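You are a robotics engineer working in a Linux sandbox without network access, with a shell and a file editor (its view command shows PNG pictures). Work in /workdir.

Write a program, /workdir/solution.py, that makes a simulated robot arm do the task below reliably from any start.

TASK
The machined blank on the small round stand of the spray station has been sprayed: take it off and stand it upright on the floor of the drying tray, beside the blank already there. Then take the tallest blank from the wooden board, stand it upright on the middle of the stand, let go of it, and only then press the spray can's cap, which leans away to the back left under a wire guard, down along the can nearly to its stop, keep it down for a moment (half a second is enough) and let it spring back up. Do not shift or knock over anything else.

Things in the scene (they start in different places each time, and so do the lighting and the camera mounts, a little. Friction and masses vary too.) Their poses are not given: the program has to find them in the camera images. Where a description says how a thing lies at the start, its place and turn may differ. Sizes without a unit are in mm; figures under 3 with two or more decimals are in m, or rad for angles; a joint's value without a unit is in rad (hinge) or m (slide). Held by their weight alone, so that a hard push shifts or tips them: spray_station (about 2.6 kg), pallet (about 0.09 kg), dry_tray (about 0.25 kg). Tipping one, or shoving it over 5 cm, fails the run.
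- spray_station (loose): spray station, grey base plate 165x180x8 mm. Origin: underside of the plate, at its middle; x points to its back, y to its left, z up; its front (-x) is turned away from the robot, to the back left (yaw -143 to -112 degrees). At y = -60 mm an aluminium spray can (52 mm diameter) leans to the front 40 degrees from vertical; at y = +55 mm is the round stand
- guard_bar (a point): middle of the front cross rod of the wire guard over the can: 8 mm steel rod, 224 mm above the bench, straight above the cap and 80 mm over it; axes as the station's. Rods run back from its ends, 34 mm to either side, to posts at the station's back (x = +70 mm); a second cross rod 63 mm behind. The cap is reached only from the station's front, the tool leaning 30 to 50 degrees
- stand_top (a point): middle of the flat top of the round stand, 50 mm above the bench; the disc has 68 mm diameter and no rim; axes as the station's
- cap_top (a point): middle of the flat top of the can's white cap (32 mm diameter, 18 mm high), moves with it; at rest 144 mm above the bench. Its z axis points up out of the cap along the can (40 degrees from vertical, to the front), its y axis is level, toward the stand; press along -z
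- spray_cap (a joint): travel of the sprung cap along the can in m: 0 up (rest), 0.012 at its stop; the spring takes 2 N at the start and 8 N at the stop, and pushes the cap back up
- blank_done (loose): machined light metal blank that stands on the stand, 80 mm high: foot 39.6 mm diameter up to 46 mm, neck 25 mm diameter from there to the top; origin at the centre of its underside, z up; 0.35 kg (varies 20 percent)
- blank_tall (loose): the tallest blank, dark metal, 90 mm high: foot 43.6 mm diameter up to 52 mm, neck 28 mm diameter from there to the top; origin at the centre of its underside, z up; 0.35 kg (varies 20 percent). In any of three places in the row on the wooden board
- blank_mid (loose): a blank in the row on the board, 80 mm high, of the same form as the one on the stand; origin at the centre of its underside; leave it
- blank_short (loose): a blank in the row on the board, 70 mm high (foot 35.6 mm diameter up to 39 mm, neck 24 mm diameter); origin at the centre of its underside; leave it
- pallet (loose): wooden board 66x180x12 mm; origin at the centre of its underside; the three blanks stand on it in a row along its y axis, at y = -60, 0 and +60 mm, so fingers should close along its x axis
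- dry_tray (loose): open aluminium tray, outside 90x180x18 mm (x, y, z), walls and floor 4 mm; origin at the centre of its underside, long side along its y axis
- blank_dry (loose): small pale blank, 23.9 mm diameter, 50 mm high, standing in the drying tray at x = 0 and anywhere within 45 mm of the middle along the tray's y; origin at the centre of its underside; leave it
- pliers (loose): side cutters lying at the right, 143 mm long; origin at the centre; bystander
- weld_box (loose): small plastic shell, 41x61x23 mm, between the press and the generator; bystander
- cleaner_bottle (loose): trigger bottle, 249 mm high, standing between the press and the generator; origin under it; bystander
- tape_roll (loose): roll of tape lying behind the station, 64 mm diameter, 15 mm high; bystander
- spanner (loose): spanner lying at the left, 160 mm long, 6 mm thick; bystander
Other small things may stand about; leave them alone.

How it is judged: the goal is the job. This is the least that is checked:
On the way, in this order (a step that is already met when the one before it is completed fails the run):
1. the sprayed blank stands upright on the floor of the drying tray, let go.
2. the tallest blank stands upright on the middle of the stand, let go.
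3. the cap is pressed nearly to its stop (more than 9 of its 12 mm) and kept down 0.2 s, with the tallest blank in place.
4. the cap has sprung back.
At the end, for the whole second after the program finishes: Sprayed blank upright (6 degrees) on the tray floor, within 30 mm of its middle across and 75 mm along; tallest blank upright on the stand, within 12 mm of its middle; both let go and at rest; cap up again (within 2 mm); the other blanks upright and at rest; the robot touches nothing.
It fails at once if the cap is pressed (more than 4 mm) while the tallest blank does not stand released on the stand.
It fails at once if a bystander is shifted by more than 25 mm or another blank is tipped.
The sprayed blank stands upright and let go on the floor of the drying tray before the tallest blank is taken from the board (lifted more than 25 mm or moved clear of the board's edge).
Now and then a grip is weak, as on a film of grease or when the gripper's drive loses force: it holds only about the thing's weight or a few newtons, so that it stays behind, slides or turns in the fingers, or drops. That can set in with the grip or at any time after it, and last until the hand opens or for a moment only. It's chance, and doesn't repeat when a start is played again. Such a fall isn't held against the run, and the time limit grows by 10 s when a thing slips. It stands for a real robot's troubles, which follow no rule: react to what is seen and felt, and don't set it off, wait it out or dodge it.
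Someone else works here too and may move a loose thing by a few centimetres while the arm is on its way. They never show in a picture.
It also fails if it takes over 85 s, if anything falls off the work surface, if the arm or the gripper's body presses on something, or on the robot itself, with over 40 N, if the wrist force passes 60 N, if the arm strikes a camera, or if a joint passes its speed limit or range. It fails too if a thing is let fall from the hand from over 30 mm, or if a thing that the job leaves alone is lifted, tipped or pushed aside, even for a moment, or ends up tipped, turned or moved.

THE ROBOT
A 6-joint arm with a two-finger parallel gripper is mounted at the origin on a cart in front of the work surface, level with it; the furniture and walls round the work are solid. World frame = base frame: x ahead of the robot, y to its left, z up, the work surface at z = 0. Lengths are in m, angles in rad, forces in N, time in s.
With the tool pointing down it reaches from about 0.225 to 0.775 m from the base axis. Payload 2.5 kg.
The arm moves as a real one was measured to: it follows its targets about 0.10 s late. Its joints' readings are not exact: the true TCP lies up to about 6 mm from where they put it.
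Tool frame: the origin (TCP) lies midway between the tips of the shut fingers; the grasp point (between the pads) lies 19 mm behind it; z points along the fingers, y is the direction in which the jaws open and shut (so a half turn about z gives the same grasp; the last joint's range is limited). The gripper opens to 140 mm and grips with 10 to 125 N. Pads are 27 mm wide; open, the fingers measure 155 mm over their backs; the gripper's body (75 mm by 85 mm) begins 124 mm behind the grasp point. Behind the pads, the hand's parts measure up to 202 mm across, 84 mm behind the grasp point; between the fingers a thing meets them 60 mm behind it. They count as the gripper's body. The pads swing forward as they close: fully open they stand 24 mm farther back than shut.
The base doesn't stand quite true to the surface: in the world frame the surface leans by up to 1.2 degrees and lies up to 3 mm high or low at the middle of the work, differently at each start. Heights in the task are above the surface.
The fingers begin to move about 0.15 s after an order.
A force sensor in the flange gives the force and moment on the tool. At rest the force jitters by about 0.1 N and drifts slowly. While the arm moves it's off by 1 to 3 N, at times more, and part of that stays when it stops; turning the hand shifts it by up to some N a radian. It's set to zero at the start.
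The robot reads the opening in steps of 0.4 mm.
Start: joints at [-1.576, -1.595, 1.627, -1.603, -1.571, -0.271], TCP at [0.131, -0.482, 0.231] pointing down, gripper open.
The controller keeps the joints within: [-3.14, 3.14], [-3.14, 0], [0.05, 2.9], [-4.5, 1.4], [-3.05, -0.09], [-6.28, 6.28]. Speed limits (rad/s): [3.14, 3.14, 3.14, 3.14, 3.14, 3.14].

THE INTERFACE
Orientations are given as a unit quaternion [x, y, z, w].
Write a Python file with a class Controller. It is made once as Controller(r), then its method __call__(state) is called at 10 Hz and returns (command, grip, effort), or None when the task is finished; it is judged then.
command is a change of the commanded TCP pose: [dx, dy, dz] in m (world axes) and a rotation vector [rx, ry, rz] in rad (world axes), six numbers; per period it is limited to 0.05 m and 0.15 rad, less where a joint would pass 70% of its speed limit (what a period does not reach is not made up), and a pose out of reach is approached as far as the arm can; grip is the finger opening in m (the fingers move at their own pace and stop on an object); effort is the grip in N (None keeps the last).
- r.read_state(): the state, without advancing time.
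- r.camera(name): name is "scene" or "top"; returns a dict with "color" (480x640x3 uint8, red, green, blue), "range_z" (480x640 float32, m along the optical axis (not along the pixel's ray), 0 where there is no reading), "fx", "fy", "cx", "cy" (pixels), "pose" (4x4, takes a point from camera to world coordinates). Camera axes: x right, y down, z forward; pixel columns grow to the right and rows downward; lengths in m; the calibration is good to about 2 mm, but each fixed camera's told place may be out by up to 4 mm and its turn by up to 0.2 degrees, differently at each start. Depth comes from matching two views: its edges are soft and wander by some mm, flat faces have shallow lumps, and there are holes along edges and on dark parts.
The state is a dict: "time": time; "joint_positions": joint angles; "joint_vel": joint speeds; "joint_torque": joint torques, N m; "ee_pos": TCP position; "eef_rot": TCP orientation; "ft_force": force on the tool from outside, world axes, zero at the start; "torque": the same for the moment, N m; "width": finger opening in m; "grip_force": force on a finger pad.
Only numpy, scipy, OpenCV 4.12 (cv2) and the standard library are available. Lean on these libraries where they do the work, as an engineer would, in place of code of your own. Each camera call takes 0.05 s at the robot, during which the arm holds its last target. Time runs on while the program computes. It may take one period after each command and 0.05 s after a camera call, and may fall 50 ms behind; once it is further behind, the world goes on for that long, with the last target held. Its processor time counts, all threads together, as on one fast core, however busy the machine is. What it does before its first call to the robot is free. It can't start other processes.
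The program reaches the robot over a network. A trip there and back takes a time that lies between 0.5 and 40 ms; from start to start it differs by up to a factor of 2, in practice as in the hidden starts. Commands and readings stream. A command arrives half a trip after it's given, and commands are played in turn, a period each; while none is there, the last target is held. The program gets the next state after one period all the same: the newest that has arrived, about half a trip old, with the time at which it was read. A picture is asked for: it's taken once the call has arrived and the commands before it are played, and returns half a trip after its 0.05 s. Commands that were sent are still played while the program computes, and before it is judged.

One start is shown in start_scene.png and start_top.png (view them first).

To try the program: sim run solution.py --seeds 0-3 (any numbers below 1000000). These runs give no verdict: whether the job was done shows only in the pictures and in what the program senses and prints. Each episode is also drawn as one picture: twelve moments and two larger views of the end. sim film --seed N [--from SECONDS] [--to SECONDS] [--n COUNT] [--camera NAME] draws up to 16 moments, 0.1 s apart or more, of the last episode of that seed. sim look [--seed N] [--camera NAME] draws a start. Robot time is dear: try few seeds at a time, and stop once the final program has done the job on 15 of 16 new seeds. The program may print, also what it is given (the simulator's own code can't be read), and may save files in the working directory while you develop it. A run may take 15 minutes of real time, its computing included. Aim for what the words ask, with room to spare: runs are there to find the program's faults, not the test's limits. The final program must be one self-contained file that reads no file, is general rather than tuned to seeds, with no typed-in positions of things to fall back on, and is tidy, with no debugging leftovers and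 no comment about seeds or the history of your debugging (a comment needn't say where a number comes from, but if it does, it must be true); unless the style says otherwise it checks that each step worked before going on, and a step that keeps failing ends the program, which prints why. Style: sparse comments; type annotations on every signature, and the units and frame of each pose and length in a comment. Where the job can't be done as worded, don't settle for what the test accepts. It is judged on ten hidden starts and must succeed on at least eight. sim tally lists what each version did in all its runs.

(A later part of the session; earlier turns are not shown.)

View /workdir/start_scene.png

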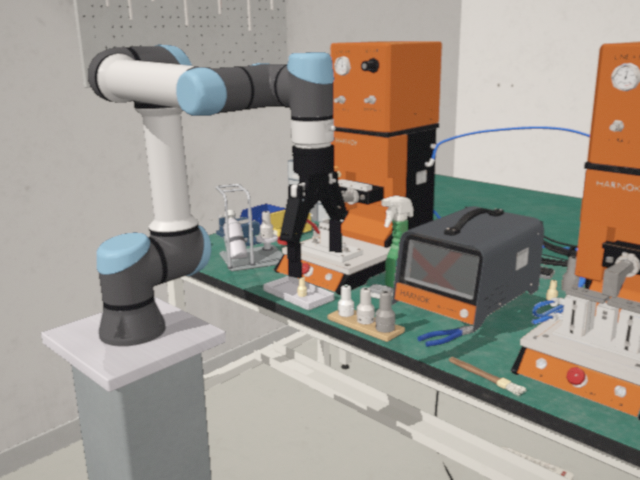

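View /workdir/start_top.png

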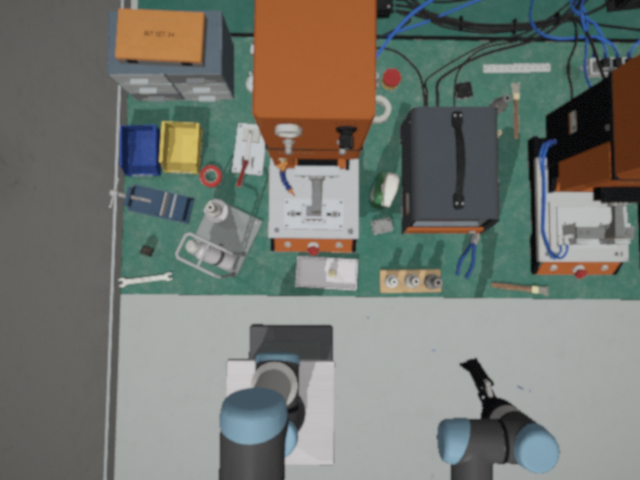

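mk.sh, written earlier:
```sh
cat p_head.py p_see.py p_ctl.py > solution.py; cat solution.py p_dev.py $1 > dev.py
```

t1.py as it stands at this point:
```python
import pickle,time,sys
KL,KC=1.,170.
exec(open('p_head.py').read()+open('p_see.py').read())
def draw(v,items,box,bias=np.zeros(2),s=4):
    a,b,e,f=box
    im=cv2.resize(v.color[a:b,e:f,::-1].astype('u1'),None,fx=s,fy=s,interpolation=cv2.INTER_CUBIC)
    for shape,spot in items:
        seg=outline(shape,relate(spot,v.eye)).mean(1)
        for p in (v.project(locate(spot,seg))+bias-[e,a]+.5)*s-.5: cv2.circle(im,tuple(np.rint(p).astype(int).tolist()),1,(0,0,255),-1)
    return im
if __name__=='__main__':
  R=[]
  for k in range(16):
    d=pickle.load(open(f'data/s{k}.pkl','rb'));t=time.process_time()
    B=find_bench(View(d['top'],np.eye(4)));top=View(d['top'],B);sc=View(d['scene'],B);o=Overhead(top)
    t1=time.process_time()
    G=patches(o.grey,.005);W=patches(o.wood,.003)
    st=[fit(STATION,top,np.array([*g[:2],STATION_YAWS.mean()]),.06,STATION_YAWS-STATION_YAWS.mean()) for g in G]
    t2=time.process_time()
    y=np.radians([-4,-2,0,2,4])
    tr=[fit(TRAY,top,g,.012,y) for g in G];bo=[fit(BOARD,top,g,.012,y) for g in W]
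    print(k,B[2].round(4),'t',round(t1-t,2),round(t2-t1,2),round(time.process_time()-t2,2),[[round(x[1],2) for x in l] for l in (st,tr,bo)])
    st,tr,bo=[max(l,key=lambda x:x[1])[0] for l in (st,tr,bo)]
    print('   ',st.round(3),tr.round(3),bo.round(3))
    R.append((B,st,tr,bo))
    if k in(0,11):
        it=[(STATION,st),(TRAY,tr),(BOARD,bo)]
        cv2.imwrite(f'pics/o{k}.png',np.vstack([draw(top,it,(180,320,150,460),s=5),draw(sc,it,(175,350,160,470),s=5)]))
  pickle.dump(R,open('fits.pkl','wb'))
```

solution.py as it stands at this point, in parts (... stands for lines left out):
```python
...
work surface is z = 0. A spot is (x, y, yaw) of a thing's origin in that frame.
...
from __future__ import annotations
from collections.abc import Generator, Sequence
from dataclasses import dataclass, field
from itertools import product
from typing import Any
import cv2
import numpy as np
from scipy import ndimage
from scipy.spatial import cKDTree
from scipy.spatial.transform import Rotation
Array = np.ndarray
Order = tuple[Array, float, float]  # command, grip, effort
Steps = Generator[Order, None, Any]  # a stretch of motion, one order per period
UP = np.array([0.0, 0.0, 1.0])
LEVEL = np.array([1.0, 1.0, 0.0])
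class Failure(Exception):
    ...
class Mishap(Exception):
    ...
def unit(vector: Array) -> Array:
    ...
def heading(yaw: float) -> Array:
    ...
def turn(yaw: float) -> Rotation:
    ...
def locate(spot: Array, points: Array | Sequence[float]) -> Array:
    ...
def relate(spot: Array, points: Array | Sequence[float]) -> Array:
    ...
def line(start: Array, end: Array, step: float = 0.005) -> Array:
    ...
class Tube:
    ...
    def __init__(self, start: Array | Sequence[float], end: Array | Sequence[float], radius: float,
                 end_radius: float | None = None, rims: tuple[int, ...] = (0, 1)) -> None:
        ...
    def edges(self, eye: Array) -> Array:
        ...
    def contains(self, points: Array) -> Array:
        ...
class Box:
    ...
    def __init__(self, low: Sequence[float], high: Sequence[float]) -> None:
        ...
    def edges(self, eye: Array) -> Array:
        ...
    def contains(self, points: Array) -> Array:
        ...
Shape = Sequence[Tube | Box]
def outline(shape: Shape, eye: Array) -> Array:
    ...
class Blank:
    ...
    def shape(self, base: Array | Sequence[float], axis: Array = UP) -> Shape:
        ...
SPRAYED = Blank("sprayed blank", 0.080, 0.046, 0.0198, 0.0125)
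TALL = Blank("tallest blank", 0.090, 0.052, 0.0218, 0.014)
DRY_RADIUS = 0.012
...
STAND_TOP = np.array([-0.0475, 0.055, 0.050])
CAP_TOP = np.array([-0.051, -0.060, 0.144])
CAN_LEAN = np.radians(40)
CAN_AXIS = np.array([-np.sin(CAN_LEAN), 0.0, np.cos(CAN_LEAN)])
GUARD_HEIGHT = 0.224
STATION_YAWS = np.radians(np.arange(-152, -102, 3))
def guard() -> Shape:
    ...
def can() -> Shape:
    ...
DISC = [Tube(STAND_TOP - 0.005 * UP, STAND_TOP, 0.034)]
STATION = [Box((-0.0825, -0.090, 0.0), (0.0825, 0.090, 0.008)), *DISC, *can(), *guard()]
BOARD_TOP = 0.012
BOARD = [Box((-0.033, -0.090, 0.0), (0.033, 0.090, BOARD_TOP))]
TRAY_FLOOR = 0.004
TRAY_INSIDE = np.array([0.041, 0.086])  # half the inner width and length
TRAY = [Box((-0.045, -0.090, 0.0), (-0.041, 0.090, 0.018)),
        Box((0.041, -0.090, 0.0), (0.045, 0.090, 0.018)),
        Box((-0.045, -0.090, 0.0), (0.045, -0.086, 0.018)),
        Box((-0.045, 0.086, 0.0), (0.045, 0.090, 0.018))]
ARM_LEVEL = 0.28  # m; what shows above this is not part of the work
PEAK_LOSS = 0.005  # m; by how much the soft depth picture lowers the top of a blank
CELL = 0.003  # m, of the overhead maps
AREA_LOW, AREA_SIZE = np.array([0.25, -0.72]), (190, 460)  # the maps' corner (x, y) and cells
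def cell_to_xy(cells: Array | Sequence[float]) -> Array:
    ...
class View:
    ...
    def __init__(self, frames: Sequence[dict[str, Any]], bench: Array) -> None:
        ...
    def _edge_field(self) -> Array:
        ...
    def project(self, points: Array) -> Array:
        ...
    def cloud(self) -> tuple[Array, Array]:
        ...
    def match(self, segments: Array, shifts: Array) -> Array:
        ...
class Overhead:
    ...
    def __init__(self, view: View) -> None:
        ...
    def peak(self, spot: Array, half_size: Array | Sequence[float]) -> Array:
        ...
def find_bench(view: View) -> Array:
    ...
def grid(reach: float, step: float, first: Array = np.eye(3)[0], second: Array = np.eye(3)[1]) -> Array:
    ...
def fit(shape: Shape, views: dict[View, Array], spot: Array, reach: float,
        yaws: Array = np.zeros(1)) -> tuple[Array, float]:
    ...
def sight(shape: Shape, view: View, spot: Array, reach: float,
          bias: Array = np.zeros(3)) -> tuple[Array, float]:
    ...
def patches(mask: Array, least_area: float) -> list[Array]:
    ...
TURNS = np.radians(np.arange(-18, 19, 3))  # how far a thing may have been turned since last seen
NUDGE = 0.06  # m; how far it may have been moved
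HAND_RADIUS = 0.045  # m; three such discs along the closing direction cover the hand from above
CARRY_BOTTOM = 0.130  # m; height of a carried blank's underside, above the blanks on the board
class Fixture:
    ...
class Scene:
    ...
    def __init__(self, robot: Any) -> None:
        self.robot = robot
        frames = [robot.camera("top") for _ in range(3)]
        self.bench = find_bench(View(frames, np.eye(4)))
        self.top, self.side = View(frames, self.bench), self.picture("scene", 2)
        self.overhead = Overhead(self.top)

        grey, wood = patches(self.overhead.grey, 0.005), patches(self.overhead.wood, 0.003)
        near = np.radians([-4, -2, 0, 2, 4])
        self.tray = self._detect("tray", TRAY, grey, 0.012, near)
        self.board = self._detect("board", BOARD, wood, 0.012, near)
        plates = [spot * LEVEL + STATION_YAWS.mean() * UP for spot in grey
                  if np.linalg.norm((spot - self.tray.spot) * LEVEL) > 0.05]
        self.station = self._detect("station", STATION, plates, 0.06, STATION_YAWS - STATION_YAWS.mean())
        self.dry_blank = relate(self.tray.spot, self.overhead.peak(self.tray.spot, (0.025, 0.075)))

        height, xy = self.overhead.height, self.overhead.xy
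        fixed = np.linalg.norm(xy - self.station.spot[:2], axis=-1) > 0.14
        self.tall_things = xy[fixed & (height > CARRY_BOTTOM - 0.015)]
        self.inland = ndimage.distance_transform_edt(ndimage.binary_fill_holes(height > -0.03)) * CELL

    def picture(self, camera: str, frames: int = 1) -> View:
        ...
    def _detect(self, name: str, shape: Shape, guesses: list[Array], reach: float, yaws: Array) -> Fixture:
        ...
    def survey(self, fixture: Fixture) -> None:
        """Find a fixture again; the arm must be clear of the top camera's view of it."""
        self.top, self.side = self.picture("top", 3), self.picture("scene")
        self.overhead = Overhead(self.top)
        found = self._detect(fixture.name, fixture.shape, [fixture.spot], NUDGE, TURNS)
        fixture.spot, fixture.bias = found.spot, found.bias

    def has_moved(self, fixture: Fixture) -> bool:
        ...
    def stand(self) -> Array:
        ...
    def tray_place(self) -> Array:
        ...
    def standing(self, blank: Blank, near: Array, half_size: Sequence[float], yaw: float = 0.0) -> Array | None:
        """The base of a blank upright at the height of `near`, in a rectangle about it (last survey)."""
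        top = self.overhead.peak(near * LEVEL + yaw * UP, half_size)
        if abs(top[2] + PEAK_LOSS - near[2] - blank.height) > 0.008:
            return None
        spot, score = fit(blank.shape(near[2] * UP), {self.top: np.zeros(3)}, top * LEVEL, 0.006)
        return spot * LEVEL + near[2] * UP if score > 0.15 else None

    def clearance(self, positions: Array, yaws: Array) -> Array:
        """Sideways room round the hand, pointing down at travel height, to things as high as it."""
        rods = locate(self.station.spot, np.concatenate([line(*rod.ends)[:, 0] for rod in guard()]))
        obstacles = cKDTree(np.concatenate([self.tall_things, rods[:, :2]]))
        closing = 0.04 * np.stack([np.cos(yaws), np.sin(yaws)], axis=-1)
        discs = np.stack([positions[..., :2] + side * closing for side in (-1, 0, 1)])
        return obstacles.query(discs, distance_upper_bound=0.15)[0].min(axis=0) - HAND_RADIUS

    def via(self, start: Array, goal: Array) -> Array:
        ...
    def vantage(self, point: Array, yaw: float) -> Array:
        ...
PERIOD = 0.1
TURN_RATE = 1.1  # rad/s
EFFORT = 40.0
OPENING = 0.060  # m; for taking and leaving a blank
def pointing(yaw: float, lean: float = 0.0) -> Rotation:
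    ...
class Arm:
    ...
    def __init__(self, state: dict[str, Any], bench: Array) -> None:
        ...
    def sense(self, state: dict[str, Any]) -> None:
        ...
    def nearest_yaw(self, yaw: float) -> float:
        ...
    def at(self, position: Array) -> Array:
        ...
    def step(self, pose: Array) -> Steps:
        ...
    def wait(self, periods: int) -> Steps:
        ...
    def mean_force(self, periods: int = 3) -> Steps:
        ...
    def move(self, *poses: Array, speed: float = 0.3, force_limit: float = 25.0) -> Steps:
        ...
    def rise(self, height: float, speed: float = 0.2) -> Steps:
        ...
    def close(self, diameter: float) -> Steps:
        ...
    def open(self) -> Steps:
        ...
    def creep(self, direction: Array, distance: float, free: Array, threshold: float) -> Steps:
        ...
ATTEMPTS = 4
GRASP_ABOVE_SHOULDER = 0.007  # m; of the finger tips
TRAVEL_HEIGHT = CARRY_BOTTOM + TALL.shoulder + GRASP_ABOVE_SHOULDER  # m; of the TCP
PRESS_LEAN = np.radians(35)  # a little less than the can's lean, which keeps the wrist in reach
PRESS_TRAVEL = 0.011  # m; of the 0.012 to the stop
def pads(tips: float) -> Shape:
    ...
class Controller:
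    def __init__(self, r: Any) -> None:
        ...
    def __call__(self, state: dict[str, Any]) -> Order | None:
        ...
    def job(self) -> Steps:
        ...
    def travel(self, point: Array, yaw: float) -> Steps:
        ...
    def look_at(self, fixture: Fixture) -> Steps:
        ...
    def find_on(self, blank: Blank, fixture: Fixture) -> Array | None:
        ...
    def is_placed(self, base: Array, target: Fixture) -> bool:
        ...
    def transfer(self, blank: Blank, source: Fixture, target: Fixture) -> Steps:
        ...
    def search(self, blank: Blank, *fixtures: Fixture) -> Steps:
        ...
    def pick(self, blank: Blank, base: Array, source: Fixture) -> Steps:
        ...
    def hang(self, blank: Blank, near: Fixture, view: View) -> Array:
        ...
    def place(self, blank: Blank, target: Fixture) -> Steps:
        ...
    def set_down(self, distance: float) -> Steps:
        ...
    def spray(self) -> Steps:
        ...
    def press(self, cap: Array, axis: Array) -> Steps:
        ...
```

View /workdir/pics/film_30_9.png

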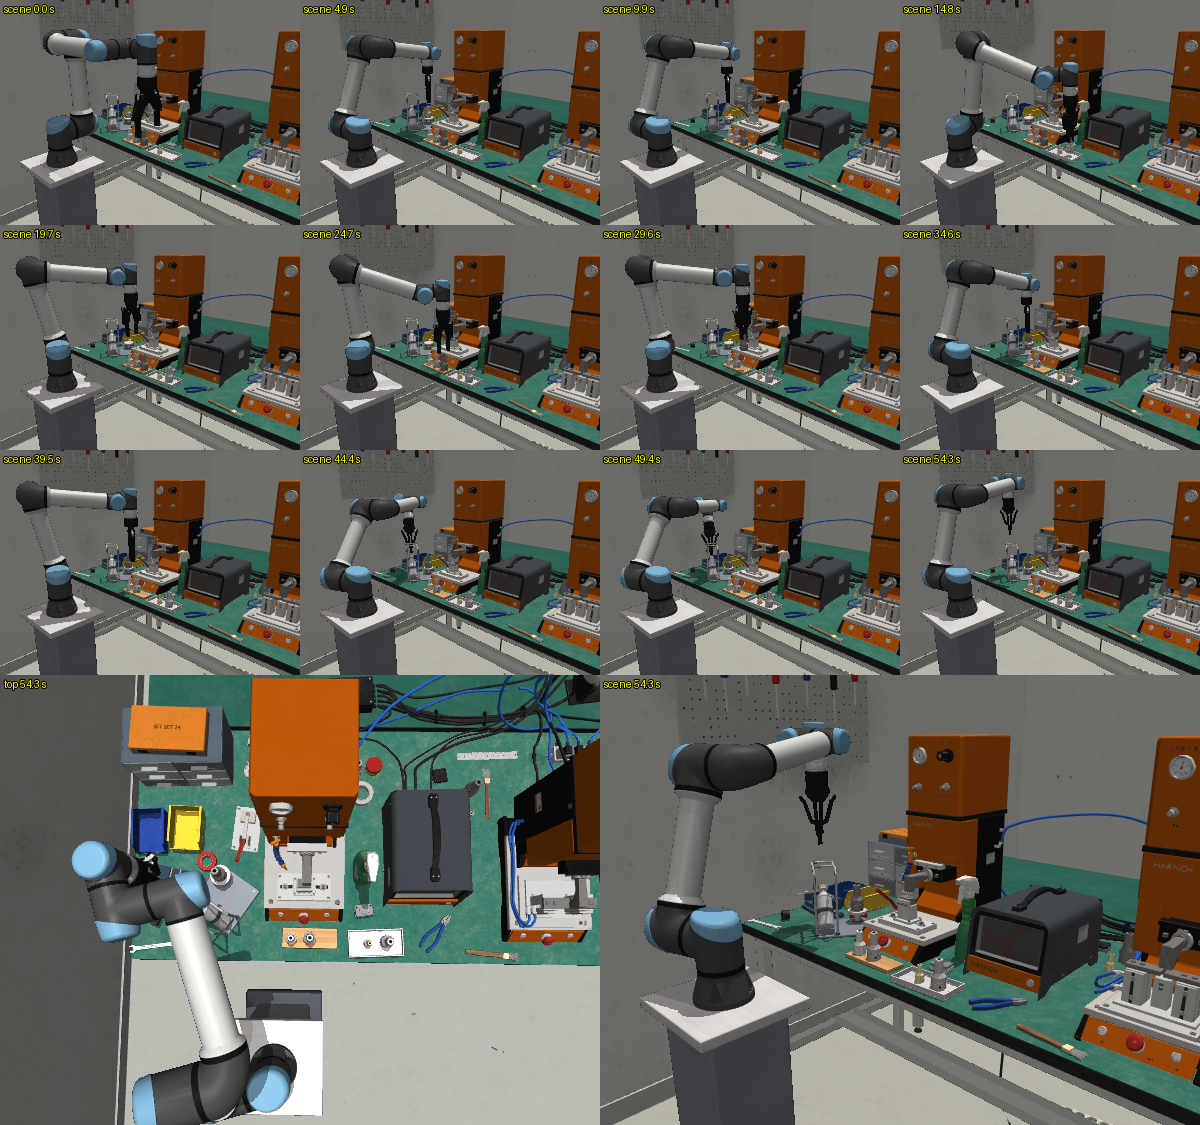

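```bash
cd /workdir; cat > inj_drop.py <<'E'

_C2=Controller
class Controller(_C2):
    def __init__(s,r):
        super().__init__(r);s.t0=None;s.n=0
    def search(s,blank,*f):
        yield from s.arm.wait(12)
        yield from s.travel(np.array([.42,-.58,0]),0.);s.scene.picture('top',3);s.scene.picture('scene')
        raise Failure('test over')
    def __call__(s,st):
        o=super().__call__(st)
        if o is None: return o
        if s.t0 is None and s.arm.held_width and s.arm.position[2]>.15:
            k=int(abs(_PICS[0][2]['pose'][0,3])*1e6)%10000
            s.t0=st['time']+{9756:1.1,7003:2.2,6277:1.5,9087:0.,5620:2.3,2678:1.7}[k]
        if s.t0 and st['time']>s.t0 and s.n<2:
            s.n+=1;print('drop at',s.arm.position*1e3);return o[0],.028,o[2]
        return o
E
sh mk.sh inj_drop.py; sim run dev.py --seeds 4-9 | grep -v drawn
cat > v2.py <<'E'
import pickle,sys,numpy as np,cv2
R=[]
for k in sys.argv[1:]:
    L,P,O,B=pickle.load(open(f'data/r{k}.pkl','rb'))
    a=[p for p in P if p[1]=='top'][-1][2]['color'][70:220,50:380];b=[p for p in P if p[1]=='scene'][-1][2]['color'][90:240,110:330]
    R.append(cv2.resize(np.hstack([a,b])[...,::-1],None,fx=2,fy=2,interpolation=cv2.INTER_CUBIC))
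cv2.imwrite('pics/z.png',np.vstack(R))
E
python3 v2.py 9756 7003 6277 9087 5620 2678
```

View /workdir/pics/z.png

```text
seed 4: ran (17.01 s, 0.57 s of it while the program computed)
  peaks (forces smoothed over 0.04 s; joint_speed as a share of its limit): {'wrist_N': 4.13, 'joint_speed': 0.27}
  printed:
     10.9 drop at [482.3  43.6 188.9]
     11.0 drop at [466.9  18.8 188.9]
     11.4 Looking again: the blank slipped out of the fingers.
     15.2 Stopped: test over.
    id 9756 min elbow 1.05
seed 5: ran (17.79 s, 0.48 s of it while the program computed)
  peaks (forces smoothed over 0.04 s; joint_speed as a share of its limit): {'wrist_N': 4.17, 'joint_speed': 0.28}
  printed:
     12.5 drop at [ 434.2 -236.5  188.8]
     12.6 drop at [ 434.9 -255.7  188.8]
     13.0 Looking again: the blank slipped out of the fingers.
     16.0 Stopped: test over.
    id 7003 min elbow 1.06
seed 6: ran (16.88 s, 0.43 s of it while the program computed)
  peaks (forces smoothed over 0.04 s; joint_speed as a share of its limit): {'wrist_N': 5.13, 'joint_speed': 0.26}
  printed:
     11.2 drop at [438.1 -83.5 188.8]
     11.3 drop at [ 431.4 -109.0  188.8]
     11.7 Looking again: the blank slipped out of the fingers.
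     15.0 Stopped: test over.
    id 6277 min elbow 1.02
seed 7: ran (17.2 s, 0.73 s of it while the program computed)
  peaks (forces smoothed over 0.04 s; joint_speed as a share of its limit): {'wrist_N': 5.2, 'joint_speed': 0.27}
  printed:
     10.1 drop at [546.3 195.8 178.6]
     10.2 drop at [546.2 195.8 186.5]
     10.6 Looking again: the blank slipped out of the fingers.
     15.3 Stopped: test over.
    id 9087 min elbow 1.04
seed 8: ran (17.67 s, 0.57 s of it while the program computed)
  peaks (forces smoothed over 0.04 s; joint_speed as a share of its limit): {'wrist_N': 4.41, 'joint_speed': 0.25}
  printed:
     12.3 drop at [ 419.8 -253.2  188.8]
     12.4 drop at [ 416.1 -276.5  188.8]
     12.8 Looking again: the blank slipped out of the fingers.
     15.9 Stopped: test over.
    id 5620 min elbow 1.03
seed 9: ran (17.26 s, 0.39 s of it while the program computed)
  peaks (forces smoothed over 0.04 s; joint_speed as a share of its limit): {'wrist_N': 3.92, 'joint_speed': 0.28}
  printed:
     11.8 drop at [ 447.0 -109.2  188.9]
     11.9 drop at [ 441.6 -136.0  188.8]
     12.3 Looking again: the blank slipped out of the fingers.
     15.4 Stopped: test over.
    id 2678 min elbow 1.04
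6 run
```

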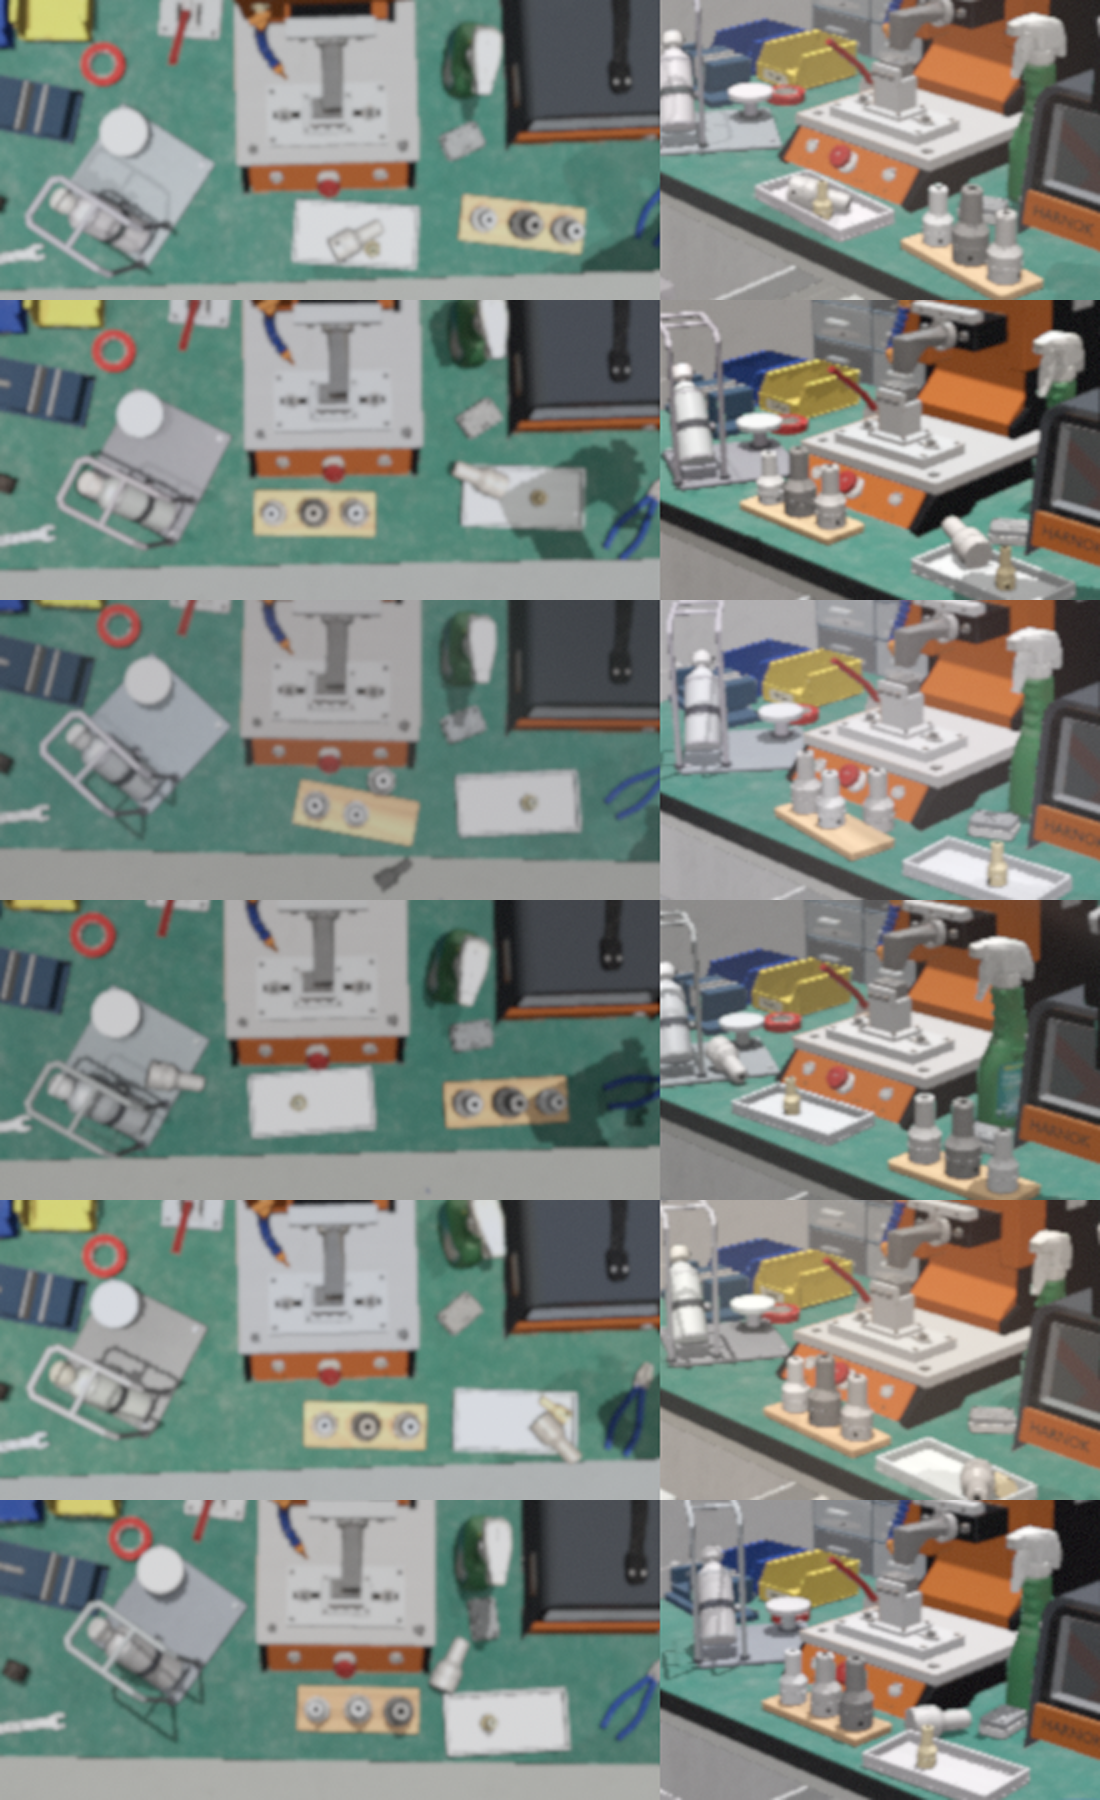

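```bash
cd /workdir; python3 - <<'E'
s=open('p_ctl.py').read()
s=s.replace('''        self.overhead = Overhead(self.top)

        grey''','''        self.overhead = self.first_overhead = Overhead(self.top)

        grey''')
s=s.replace('''    def clearance(self''','''    def fallen(self, blank: Blank, others: Sequence[Array]) -> tuple[Array, Array] | None:
        """Base and axis of a blank that shows where none was at the start, apart from `others`."""
        now, before = self.overhead.height, self.first_overhead.height
        gain = np.where((now < 0.17) & (before > -0.02), now - before, 0.0)
        for other in others:
            gain[np.linalg.norm(self.overhead.xy - other[:2], axis=-1) < 0.028] = 0.0
        gain = ndimage.gaussian_filter(np.nan_to_num(gain), 2.5)
        cells = np.argwhere((gain == ndimage.maximum_filter(gain, 15)) & (gain > 0.015))
        views = {self.top: np.zeros(3), self.side: self.tray.bias}
        found = []
        for cell in sorted(cells, key=lambda cell: -gain[tuple(cell)])[:3]:
            top = self.overhead.peak(np.array([*cell_to_xy(cell), 0.0]), (0.009, 0.009))
            floor = np.nanmedian(before[np.linalg.norm(self.overhead.xy - top[:2], axis=-1) < 0.015])
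            base = self.standing(blank, top * LEVEL + floor * UP, (0.01, 0.01))
            if base is not None:
                return base, UP
            middle = (top[2] + 0.002 - blank.foot_radius) * UP
            for slope in (-0.25, 0.0, 0.25):
                axis = np.array([np.cos(slope), 0.0, np.sin(slope)])
                base = middle - 0.3 * blank.height * axis
                spot = top * LEVEL
                for yaws in (np.radians(np.arange(0, 360, 8)), TURNS):
                    spot, score = fit(blank.shape(base, axis), views, spot, 0.018, yaws)
                found.append((score, locate(spot, base), turn(spot[2]).apply(axis)))
        score, base, axis = max(found, key=lambda each: each[0], default=(0.0, None, None))
        return (base, axis) if score > 0.3 else None

    def clearance(self''')
open('p_ctl.py','w').write(s)
E
sh mk.sh; cat > t7.py <<'E'
import pickle,sys,time
exec(open('solution.py').read())
exec(open('t1.py').read().split("def draw")[1].split("if __name__")[0].join(["def draw",""]))
np.set_printoptions(suppress=True,precision=3)
def full(c):
    a=np.zeros((480,640,3),'u1');a[100:400,100:540]=c['color'];z=np.zeros((480,640),'f4');z[100:400,100:540]=c['range_z']/1e4;return {**c,'color':a,'range_z':z}
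class Rb:
    def __init__(s,P): s.P=list(P)
    def camera(s,n):
        i=next(i for i,p in enumerate(s.P) if p[1]==n);return full(s.P.pop(i)[2])
_fit=fit
def fit(*a):
    r=_fit(*a)
    if sys._getframe(1).f_code.co_name=='fallen' and len(a[4])<20: print('   ',r)
    return r
if __name__=='__main__':
  ims=[]
  for k in sys.argv[1:]:
    L,P,O,B=pickle.load(open(f'data/r{k}.pkl','rb'));S=Scene(Rb(P));S.robot=Rb(P[-6:]);S.top,S.side=S.picture('top',3),S.picture('scene');S.overhead=Overhead(S.top)
    t=time.time();r=S.fallen(SPRAYED,[]);print(k,r,time.time()-t)
    if r:
        row=[]
        for v,b in((S.top,0),(S.side,S.tray.bias)):
            c=v.project(r[0]).astype(int);row.append(draw(v,[(SPRAYED.shape(r[0]+b,r[1]),np.zeros(3))],(c[1]-35,c[1]+35,c[0]-35,c[0]+35),s=5))
        ims.append(np.vstack(row))
  cv2.imwrite('pics/z.png',np.hstack(ims))
E
python3 t7.py 9756 7003 6277 9087 5620 2678
```

View /workdir/pics/z.png

```text
    (array([ 0.494, -0.685,  5.76 ]), 0.12856027483940125)
    (array([ 0.475, -0.677,  6.248]), 0.13598965108394623)
    (array([ 0.48 , -0.675, -0.026]), 0.16153447329998016)
    (array([ 0.392, -0.116,  5.262]), 0.44935309886932373)
    (array([ 0.392, -0.117,  5.236]), 0.37532365322113037)
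    (array([ 0.381, -0.115,  3.962]), 0.2619752287864685)
    (array([0.407, 0.251, 5.699]), 0.27949339151382446)
    (array([0.375, 0.227, 0.89 ]), 0.30403977632522583)
    (array([0.373, 0.227, 0.864]), 0.3852875828742981)
9756 (array([ 0.38 , -0.096,  0.032]), array([ 0.506, -0.826, -0.247])) 0.9472310543060303
    (array([ 0.473, -0.687,  5.89 ]), 0.13978183269500732)
    (array([ 0.485, -0.673,  6.144]), 0.1739356964826584)
    (array([ 0.504, -0.669,  6.178]), 0.140485942363739)
    (array([ 0.509, -0.712,  2.051]), 0.14942803978919983)
    (array([ 0.46 , -0.734,  2.138]), 0.16457149386405945)
    (array([ 0.474, -0.737,  3.665]), 0.12414000928401947)
    (array([ 0.456, -0.324,  1.047]), 0.2935674786567688)
    (array([ 0.458, -0.319,  1.073]), 0.5513194799423218)
    (array([ 0.459, -0.319,  1.169]), 0.5461559295654297)
7003 (array([ 0.446, -0.34 ,  0.027]), array([0.477, 0.879, 0.   ])) 0.971153974533081
    (array([ 0.443, -0.667,  0.393]), 0.11715912818908691)
    (array([ 0.471, -0.673,  6.135]), 0.14966192841529846)
    (array([ 0.44 , -0.667,  5.402]), 0.10350337624549866)
6277 (array([ 0.454, -0.171,  0.001]), array([0., 0., 1.])) 0.25638580322265625
    (array([ 0.484, -0.707,  6.187]), 0.1755562275648117)
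    (array([ 0.485, -0.706, -0.087]), 0.22889184951782227)
    (array([ 0.485, -0.701, -0.07 ]), 0.1966349184513092)
    (array([ 0.48 , -0.661,  5.908]), 0.10902257263660431)
    (array([ 0.444, -0.627,  1.606]), 0.26203638315200806)
    (array([ 0.48 , -0.65 ,  4.747]), 0.07996631413698196)
    (array([0.461, 0.127, 4.459]), 0.4717685282230377)
    (array([0.461, 0.127, 4.416]), 0.3891395926475525)
    (array([0.467, 0.151, 4.075]), 0.2579553425312042)
9087 (array([0.467, 0.15 , 0.037]), array([-0.243, -0.938, -0.247])) 0.6270852088928223
    (array([ 0.521, -0.704, -0.279]), 0.1801413893699646)
    (array([ 0.528, -0.702,  6.109]), 0.24044853448867798)
    (array([ 0.504, -0.699,  0.279]), 0.1555582880973816)
    (array([0.462, 0.298, 0.009]), 0.2285434603691101)
    (array([0.464, 0.28 , 5.559]), 0.2569426894187927)
    (array([0.437, 0.278, 2.775]), 0.16687162220478058)
    (array([0.379, 0.2  , 0.515]), 0.3063945174217224)
    (array([0.398, 0.228, 0.637]), 0.24926862120628357)
    (array([0.407, 0.215, 0.846]), 0.2370501458644867)
5620 (array([0.359, 0.189, 0.087]), array([ 0.843,  0.477, -0.247])) 0.6462752819061279
    (array([0.42 , 0.208, 2.583]), 0.24365828931331635)
    (array([0.44 , 0.235, 2.478]), 0.27557483315467834)
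    (array([0.433, 0.224, 2.609]), 0.16539014875888824)
    (array([0.539, 0.216, 1.047]), 0.48620495200157166)
    (array([ 0.571,  0.2  , -0.367]), 0.36473435163497925)
    (array([0.53 , 0.206, 3.962]), 0.35409584641456604)
    (array([0.537, 0.259, 4.023]), 0.24628543853759766)
    (array([0.562, 0.278, 3.028]), 0.20988377928733826)
    (array([ 0.566,  0.253, -0.044]), 0.2803937792778015)
2678 (array([0.527, 0.196, 0.141]), array([ 0.484,  0.839, -0.247])) 0.6589605808258057
```

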